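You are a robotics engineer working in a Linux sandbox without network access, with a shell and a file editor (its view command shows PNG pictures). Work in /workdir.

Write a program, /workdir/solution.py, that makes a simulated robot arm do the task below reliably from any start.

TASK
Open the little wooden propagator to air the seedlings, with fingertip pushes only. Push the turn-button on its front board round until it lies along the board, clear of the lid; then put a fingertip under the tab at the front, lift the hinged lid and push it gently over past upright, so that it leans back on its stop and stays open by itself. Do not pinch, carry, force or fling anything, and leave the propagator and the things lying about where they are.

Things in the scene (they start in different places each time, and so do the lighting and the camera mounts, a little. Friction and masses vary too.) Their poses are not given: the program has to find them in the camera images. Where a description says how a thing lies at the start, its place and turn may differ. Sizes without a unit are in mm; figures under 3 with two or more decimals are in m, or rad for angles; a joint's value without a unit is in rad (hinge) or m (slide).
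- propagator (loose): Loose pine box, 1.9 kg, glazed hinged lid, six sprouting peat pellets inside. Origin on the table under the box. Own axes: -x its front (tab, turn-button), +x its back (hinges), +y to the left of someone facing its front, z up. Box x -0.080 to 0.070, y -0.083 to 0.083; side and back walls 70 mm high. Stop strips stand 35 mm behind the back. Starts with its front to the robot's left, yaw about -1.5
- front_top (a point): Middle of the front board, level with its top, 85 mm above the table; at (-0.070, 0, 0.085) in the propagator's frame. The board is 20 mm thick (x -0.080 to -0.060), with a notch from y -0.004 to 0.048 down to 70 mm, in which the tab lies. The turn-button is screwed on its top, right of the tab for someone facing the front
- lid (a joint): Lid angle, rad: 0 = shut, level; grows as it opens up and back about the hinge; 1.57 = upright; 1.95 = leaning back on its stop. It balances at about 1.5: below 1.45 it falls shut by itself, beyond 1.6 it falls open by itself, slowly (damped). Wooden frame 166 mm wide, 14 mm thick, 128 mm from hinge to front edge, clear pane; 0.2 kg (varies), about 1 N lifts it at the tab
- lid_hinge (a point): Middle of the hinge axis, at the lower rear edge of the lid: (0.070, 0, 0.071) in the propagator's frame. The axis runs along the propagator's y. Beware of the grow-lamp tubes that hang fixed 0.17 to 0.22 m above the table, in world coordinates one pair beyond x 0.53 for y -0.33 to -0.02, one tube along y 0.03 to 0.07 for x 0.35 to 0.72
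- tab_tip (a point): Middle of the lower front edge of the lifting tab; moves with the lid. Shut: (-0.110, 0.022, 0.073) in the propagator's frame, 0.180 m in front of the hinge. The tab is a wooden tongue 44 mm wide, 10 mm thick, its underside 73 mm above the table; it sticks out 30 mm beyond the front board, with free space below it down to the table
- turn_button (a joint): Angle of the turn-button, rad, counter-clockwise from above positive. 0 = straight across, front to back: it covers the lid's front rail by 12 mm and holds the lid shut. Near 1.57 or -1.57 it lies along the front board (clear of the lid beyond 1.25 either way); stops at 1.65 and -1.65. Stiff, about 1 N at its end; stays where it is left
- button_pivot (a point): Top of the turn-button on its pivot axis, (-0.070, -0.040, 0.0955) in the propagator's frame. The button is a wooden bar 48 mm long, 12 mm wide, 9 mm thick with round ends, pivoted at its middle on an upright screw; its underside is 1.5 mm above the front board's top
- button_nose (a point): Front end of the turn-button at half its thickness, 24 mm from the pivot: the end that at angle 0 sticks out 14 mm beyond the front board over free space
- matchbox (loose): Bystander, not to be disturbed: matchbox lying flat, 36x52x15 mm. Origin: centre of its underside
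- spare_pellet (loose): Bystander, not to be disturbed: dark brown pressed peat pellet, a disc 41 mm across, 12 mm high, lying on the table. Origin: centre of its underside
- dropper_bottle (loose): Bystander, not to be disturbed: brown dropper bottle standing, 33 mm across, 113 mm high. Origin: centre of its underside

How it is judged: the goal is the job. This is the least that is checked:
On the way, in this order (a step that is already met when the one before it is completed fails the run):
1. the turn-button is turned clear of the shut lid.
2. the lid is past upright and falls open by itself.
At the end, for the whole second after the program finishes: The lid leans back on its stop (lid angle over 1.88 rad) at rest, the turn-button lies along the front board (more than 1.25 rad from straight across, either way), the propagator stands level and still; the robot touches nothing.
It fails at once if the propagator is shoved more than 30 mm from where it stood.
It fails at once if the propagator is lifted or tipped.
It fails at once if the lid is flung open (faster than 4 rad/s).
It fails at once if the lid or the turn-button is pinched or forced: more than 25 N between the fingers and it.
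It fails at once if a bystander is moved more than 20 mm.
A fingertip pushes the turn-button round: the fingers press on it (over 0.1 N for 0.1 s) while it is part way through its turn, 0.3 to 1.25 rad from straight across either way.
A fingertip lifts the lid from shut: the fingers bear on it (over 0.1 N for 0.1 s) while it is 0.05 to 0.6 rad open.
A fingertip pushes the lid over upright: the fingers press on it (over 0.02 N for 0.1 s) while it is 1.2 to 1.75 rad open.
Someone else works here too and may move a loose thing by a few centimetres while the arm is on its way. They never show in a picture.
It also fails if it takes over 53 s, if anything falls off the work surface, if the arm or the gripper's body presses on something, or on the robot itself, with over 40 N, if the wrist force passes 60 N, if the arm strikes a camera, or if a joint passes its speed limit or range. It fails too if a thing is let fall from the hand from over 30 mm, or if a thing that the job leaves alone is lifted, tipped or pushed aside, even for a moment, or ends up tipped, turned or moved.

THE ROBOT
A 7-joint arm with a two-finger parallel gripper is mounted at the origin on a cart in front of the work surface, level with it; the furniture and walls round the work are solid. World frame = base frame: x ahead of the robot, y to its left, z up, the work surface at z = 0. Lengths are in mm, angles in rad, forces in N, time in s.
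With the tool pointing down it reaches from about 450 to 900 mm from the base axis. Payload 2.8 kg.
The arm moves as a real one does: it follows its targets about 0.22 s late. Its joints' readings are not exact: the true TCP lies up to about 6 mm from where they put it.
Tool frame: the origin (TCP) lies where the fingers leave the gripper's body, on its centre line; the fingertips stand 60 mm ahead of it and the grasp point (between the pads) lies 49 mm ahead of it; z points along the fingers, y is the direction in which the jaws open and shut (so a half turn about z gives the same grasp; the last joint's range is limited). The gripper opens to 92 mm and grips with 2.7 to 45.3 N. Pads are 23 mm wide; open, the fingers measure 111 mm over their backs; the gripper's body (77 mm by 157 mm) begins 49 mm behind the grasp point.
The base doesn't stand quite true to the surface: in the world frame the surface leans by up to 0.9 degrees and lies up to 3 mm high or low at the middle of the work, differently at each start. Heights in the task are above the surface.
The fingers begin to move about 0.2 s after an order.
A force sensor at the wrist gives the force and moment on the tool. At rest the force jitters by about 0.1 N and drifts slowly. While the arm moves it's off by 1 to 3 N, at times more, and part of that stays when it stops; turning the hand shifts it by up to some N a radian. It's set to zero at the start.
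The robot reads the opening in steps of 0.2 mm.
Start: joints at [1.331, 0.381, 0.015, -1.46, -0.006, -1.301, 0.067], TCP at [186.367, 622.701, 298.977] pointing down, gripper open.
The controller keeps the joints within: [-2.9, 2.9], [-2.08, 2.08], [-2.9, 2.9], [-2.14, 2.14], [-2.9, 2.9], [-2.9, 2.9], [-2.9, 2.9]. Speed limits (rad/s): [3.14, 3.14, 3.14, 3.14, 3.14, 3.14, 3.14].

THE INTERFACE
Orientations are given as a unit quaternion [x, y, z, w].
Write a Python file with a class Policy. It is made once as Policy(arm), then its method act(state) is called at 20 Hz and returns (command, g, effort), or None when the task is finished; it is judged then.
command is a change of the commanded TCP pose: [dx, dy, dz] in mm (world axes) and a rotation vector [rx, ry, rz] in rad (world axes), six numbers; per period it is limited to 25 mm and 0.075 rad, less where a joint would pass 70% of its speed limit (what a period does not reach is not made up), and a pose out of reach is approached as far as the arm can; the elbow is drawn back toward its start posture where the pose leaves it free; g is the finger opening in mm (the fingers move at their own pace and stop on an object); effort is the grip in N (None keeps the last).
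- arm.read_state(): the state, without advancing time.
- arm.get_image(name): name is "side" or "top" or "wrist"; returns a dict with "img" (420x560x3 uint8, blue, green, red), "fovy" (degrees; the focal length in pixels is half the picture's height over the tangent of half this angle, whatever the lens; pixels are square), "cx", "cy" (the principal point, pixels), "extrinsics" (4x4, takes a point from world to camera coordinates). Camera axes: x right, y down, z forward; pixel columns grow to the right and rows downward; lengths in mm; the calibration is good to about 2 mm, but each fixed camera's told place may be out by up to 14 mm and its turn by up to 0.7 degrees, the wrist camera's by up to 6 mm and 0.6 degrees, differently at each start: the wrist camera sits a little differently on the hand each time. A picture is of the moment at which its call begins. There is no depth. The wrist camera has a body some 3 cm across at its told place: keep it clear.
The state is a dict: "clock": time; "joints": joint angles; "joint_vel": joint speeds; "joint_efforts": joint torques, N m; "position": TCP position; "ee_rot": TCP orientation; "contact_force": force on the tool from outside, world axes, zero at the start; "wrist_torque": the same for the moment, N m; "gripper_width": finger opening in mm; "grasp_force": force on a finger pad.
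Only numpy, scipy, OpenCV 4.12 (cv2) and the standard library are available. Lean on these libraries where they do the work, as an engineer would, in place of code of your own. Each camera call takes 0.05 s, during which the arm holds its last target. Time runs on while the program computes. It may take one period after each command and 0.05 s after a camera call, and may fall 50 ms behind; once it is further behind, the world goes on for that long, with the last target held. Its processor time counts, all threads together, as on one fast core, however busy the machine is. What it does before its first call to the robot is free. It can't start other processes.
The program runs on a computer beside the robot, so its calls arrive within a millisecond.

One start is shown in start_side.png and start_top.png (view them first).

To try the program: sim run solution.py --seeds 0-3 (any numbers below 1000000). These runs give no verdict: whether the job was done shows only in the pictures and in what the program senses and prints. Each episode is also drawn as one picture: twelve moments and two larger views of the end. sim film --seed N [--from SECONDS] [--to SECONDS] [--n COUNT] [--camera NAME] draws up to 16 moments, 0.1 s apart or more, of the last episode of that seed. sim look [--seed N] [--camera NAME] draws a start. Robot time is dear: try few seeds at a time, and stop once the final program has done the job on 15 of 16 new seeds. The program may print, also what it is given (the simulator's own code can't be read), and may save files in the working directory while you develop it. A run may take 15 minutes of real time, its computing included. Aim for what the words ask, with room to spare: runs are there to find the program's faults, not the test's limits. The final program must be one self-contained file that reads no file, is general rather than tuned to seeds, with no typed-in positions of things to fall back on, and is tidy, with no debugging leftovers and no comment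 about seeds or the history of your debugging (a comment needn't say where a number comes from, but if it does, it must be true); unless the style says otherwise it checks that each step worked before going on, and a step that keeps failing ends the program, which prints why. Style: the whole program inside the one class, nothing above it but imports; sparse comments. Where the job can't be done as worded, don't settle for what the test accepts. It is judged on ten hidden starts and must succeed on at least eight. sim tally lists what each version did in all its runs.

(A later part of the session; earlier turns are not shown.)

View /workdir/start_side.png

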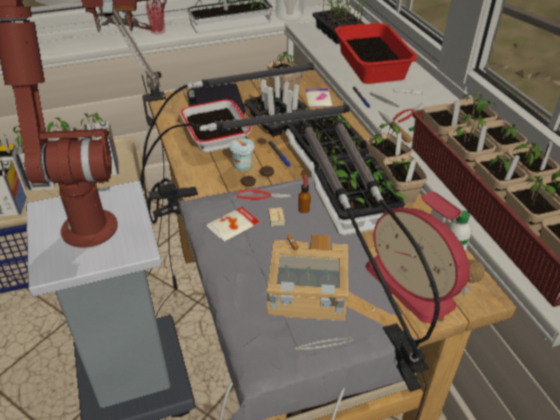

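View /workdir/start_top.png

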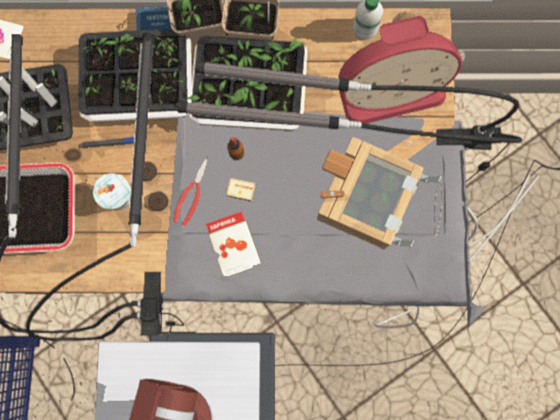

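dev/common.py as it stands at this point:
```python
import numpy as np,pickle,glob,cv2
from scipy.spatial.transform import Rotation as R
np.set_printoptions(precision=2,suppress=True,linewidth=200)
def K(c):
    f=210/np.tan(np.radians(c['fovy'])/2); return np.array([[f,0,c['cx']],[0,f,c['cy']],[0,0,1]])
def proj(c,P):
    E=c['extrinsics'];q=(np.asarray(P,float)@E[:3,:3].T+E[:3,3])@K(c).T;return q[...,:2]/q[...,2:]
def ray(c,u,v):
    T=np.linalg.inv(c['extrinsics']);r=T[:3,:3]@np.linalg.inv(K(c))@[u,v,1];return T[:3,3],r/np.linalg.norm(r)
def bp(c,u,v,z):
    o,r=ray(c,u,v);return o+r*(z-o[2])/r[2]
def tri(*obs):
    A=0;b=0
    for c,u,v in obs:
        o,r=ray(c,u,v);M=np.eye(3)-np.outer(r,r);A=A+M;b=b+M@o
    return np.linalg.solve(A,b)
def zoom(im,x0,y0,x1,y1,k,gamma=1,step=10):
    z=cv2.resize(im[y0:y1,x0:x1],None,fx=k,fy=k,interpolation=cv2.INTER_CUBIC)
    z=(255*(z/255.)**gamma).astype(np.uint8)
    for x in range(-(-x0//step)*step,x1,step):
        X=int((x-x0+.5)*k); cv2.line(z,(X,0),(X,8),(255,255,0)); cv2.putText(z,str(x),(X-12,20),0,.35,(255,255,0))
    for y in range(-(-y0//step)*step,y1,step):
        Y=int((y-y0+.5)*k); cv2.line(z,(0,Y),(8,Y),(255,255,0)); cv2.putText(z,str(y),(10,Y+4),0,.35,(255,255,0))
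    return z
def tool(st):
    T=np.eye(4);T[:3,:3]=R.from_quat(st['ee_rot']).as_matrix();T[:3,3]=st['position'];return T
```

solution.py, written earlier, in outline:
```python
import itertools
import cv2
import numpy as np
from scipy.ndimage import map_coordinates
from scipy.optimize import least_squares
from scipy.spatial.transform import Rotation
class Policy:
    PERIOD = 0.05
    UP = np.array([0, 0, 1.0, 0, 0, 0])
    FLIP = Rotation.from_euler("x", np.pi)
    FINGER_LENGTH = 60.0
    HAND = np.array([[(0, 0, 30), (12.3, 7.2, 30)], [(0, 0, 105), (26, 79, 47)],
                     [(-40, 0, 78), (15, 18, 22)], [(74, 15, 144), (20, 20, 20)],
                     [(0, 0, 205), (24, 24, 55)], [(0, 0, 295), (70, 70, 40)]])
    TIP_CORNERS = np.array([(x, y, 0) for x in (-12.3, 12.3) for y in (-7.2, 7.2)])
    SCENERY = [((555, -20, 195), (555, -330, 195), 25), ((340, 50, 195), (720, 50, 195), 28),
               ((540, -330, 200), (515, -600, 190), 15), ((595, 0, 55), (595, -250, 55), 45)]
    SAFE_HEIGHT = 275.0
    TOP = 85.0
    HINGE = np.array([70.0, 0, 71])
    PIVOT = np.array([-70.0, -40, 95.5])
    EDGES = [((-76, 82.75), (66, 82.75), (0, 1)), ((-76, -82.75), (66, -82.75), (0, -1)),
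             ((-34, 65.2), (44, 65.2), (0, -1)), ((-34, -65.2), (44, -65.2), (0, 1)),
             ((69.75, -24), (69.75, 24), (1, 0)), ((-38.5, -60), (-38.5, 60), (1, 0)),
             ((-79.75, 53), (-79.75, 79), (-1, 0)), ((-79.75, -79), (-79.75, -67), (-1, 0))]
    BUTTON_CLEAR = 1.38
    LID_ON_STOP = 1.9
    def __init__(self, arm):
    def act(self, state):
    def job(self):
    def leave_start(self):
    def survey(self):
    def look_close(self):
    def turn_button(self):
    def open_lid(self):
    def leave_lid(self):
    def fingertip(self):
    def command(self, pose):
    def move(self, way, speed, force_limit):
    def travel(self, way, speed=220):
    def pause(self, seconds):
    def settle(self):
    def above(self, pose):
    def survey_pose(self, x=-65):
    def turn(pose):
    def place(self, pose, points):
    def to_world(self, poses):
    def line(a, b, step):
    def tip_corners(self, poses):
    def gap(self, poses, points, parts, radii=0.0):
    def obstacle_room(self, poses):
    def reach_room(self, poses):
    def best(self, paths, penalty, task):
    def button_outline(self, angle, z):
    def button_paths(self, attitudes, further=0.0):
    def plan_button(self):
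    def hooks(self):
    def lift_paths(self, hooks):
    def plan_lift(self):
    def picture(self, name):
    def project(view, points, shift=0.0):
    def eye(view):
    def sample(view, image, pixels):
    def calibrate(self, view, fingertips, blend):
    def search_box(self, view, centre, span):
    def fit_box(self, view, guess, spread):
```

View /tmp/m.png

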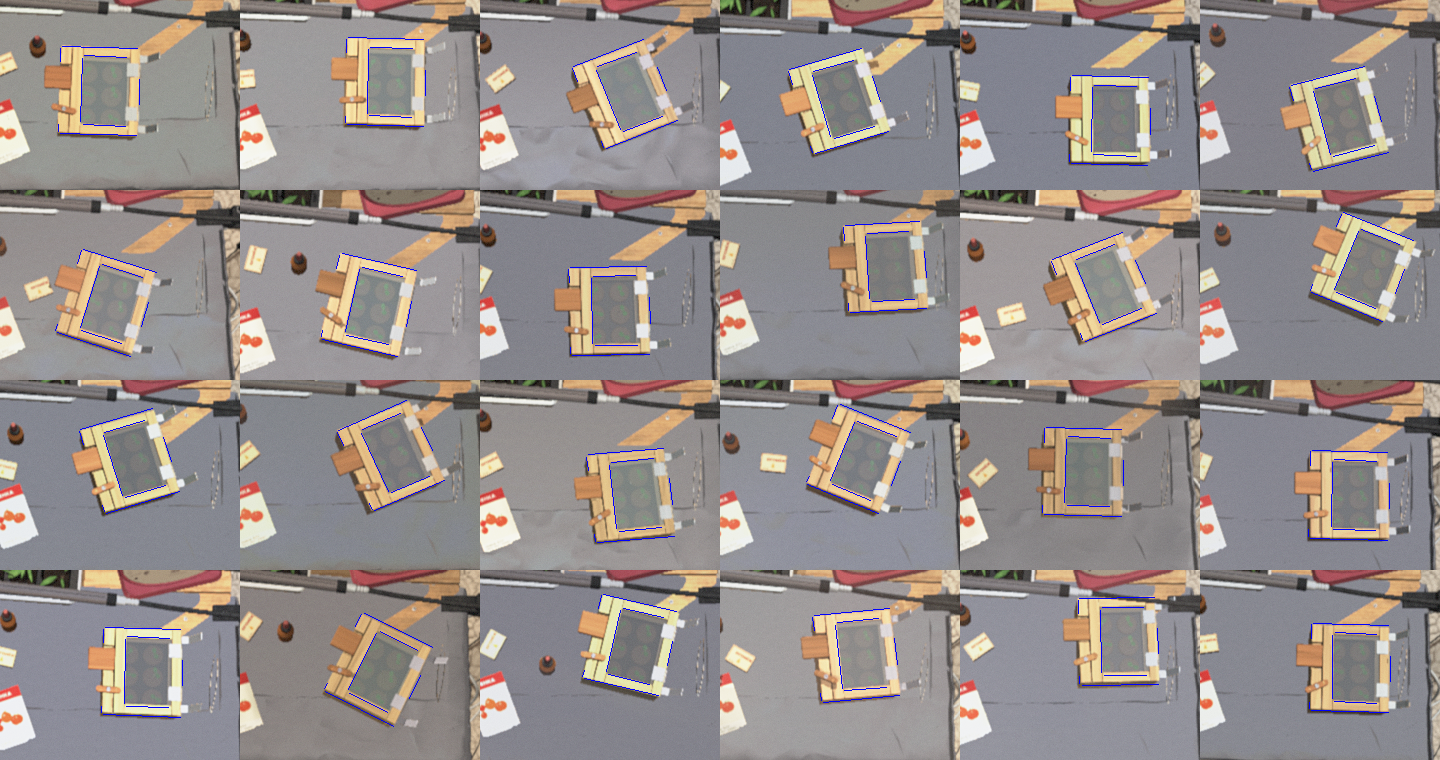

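```bash
cd /workdir/dev; cat > t.py <<'E'
from common import *
import sys,time;sys.path.insert(0,'..')
from solution import Policy
p=Policy(None);p.button=1.5
for box in ([419,-349,0,0,0,-1.61],[378,-325,0,0,0,-1.56],[357,-343,0,0,0,-1.93]):
  p.box=np.array(box,float)
  h,pen=p.hooks();P=p.lift_paths(h);print(len(h))
  r=p.reach_room(P[:,2]);o=np.min([p.obstacle_room(P[:,i]) for i in range(22)],0)
  tilt=np.hypot(h[:,3],h[:,4]);side=np.degrees(np.arctan2(-h[:,3],-h[:,4]))
  for t in np.unique(tilt.round(2)):
    print(t,' | '.join('%d: %s'%(s,(lambda m:'%d %.0f %.0f'%(m.sum(),r[m].max(),o[m].max()) if m.any() else '-')((abs(tilt-t)<.01)&(abs(side-s)<1))) for s in range(-30,91,15)))
E
python3 t.py
```

```text
243
0.45 -30: - | -15: - | 0: 10 -11 25 | 15: - | 30: - | 45: - | 60: - | 75: 1 69 -25 | 90: -
0.55 -30: 6 -116 55 | -15: 13 -73 45 | 0: 13 -21 17 | 15: 13 32 -11 | 30: 7 61 -25 | 45: 1 66 -25 | 60: 2 70 -25 | 75: 1 72 -25 | 90: -
0.65 -30: 11 -136 58 | -15: 13 -87 44 | 0: 13 -28 15 | 15: 13 31 -20 | 30: 13 64 -25 | 45: 10 69 -25 | 60: 3 72 -25 | 75: 1 74 -26 | 90: -
0.75 -30: 12 -152 35 | -15: 13 -99 16 | 0: 13 -34 6 | 15: 13 31 -25 | 30: 11 67 -25 | 45: 10 72 -25 | 60: 8 74 -25 | 75: 1 75 -33 | 90: -
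243
0.45 -30: - | -15: - | 0: 10 -69 71 | 15: - | 30: - | 45: - | 60: - | 75: 1 67 -25 | 90: -
0.55 -30: 6 -174 55 | -15: 13 -131 55 | 0: 13 -79 50 | 15: 13 -27 27 | 30: 7 21 -10 | 45: 1 49 -25 | 60: 2 68 -25 | 75: 1 71 -25 | 90: -
0.65 -30: 11 -193 47 | -15: 13 -146 31 | 0: 13 -87 26 | 15: 13 -28 12 | 30: 13 26 -15 | 45: 10 67 -22 | 60: 3 71 -25 | 75: 1 73 -25 | 90: -
0.75 -30: 12 -209 30 | -15: 13 -157 5 | 0: 13 -93 -1 | 15: 13 -28 -2 | 30: 11 32 -24 | 45: 10 70 -25 | 60: 8 73 -25 | 75: 1 74 -25 | 90: -
243
0.45 -30: - | -15: - | 0: 10 6 27 | 15: - | 30: - | 45: - | 60: - | 75: 1 70 -25 | 90: -
0.55 -30: 6 -99 74 | -15: 13 -49 49 | 0: 13 4 17 | 15: 13 54 -7 | 30: 7 66 -25 | 45: 1 69 -25 | 60: 2 72 -25 | 75: 1 73 -25 | 90: -
0.65 -30: 11 -112 48 | -15: 13 -55 35 | 0: 13 4 2 | 15: 13 60 -21 | 30: 13 69 -25 | 45: 10 72 -25 | 60: 3 74 -25 | 75: 1 75 -25 | 90: -
0.75 -30: 12 -122 19 | -15: 13 -60 17 | 0: 13 5 -12 | 15: 13 66 -25 | 30: 11 71 -25 | 45: 10 74 -25 | 60: 8 75 -25 | 75: 1 75 -25 | 90: -
```

```bash
cd /workdir; cat > dev/mk.py <<'E'
import sys
# dev wrapper: solution + logging (+ optional job override)
s=open('/workdir/solution.py').read()
s+='''

import pickle, time
Base=Policy
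class Policy(Base):
    def __init__(self,arm):
        self.log=[];self.pics=[];self.tag=int(time.time()*1000);np.set_printoptions(precision=2,suppress=True,linewidth=200)
        super().__init__(arm)
    def act(self,st):
        r=super().act(st)
        self.log.append((st,None if self.pose is None else self.pose.copy()))
        if r is None: pickle.dump((self.log,self.pics,self.camera_shift,getattr(self,'cal',None)),open('/workdir/dev/data/r_%d.pkl'%self.tag,'wb'));print('tag',self.tag)
        return r
    def say(self,*a): print('%.1f'%self.state['clock'],*a)
    def picture(self,n):
        v=super().picture(n);self.pics.append((n,self.state,self.pose,self.box,{k:v[k] for k in ('img','fovy','cx','cy','extrinsics')}));return v
    def calibrate(self,v,f,b):
        self.cal=(f,b.astype(np.float32));super().calibrate(v,f,b);self.say('shift',self.camera_shift)
    def fit_box(self,v,g,spread):
        r=super().fit_box(v,g,spread);self.say('fit',r,None if r[0] is None else (r[0]-g));return r
    def find_bottle(self,v,b):
        r=super().find_bottle(v,b);self.say('bottle',None if r is None else self.turn(b).inv().apply(np.r_[r,0]-b[:3]));return r
    def lid_angle(self,v):
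        r=super().lid_angle(v);self.say('lid',r);return r
    def plan_button(self):
        r=super().plan_button();P=self.button_paths(r)[0];self.say('btn',r,self.obstacle_room(P).min().round(),self.reach_room(P).min().round());return r
    def plan_lift(self):
        r=super().plan_lift();P=self.lift_paths(r)[0];self.say('lift',r,self.obstacle_room(P).min().round(),self.reach_room(P).min().round());return r
    def move(self,way,speed,lim):
        n=len(self.log);f0=self.state['contact_force'];r=yield from super().move(way,speed,lim)
        F=[np.linalg.norm(l[0]['contact_force']-f0) for l in self.log[n:]]
        if F and (lim<12 or not r or max(F)>6): self.say('move',speed,lim,r,'maxF %.1f'%max(F),'j4 %.2f'%min(l[0]['joints'][3] for l in self.log[n:]))
        return r
'''
if len(sys.argv)>1: s+=open(sys.argv[1]).read()
open('/workdir/dev/dbg.py','w').write(s)
E
cat > dev/j1.txt <<'E'
    def job(self):
        self.box = self.search_box(self.picture("top"), np.array([450.0, -200]), 400)
        yield from self.leave_start()
        yield from self.survey()
        self.turn_done = yield from self.turn_button()
        yield from self.survey()
        for p in ([440,-170,275,-.45,0,-1.5],[420,-170,135,-.45,0,-1.5],[400,-170,135,-.45,0,-1.5],[380,-170,135,-.45,0,-1.5],[360,-170,135,-.45,0,-1.5],[335,-170,135,-.45,0,-1.5],[310,-170,135,-.45,0,-1.5],[420,-170,275,-.45,0,-1.5]):
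            p=np.array(p,float)
            yield from self.travel([p],100)
            yield from self.pause(.8)
            self.say(self.reach_room(p[None]),self.fingertip()-p[:3],(Rotation.from_quat(self.state['ee_rot'])*self.FLIP*self.turn(p).inv()).as_rotvec(),self.state['joints'])
E
python3 dev/mk.py dev/j1.txt; sim run dev/dbg.py --seeds 5
```

```text
seed 5: ran (34.41 s, 0.06 s of it while the program computed)
  peaks (forces smoothed over 0.04 s; joint_speed as a share of its limit): {'wrist_N': 1.81, 'joint_speed': 0.54}
  printed:
    5.5 shift [ 2.33 -2.9   1.46]
    6.2 fit (array([ 379.72, -389.66,    1.49,    0.02,    0.  ,   -1.59]), np.float64(-0.44999999999999885)) [-0.28  2.84  1.49  0.02  0.   -0.01]
    6.2 bottle [-281.48  158.8    -6.85]
    6.2 btn [[-0.1  0.   0. ]] 73.0 24.0
    9.4 fit (array([ 379.09, -390.87,    1.19,    0.  ,    0.  ,   -1.59]), np.float64(-0.43999999999999884)) [-0.63 -1.21 -0.31 -0.02  0.    0.  ]
    10.7 move 20 4 True maxF 0.8 j4 -2.03
    12.7 move 18 6 True maxF 2.1 j4 -2.03
    14.6 fit (array([ 379.16, -391.01,    1.15,    0.  ,    0.  ,   -1.59]), np.float64(1.6500000000000032)) [ 0.07 -0.13 -0.03 -0.   -0.   -0.  ]
    17.9 fit (array([ 379.5 , -389.56,    2.43,    0.03,    0.  ,   -1.59]), np.float64(-1.4599999999999997)) [ 0.34  3.94  2.43  0.03  0.   -0.01]
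    17.9 bottle [-278.    157.02   -9.51]
    22.8 [67.97] [-0.04 -0.02 -0.4 ] [ 0. -0. -0.] [-0.1  -0.05  0.08 -1.99 -0.48 -1.23  1.65]
    25.0 [-24.6] [ 0.12 -0.16 -0.09] [ 0. -0. -0.] [ 0.42  0.16 -0.45 -2.13 -0.49 -0.91  1.79]
    26.1 [-42.96] [ 0.21 -0.15 -0.07] [ 0. -0. -0.] [ 0.76  0.22 -0.8  -2.13 -0.39 -0.88  1.72]
    27.2 [-61.12] [ 0.13 -0.14 -0.13] [ 0. -0. -0.] [ 1.07  0.41 -1.18 -2.13 -0.09 -0.81  1.5 ]
    28.3 [-79.06] [ 0.41  0.   -0.21] [ 0.  0. -0.] [ 1.14  0.72 -1.41 -2.13  0.37 -0.81  1.06]
    29.4 [-101.11] [ 3.47 -0.42 -0.31] [ 0.    0.01 -0.01] [ 1.03  1.17 -1.65 -2.14  0.94 -1.04  0.51]
    30.5 [-122.7] [17.73 -3.26  6.46] [ 0.01  0.02 -0.02] [ 0.88  1.46 -1.82 -2.14  1.19 -1.3   0.24]
    33.1 [51.93] [17.06 -6.34  9.94] [ 0.01  0.02 -0.03] [ 0.98  0.88 -1.63 -1.76  0.53 -1.21  0.83]
    Done: the lid leans on its stop.
    tag 1799218301319
seed 5 drawn, picture: /workdir/pics/film_5_5.png
1 run
```

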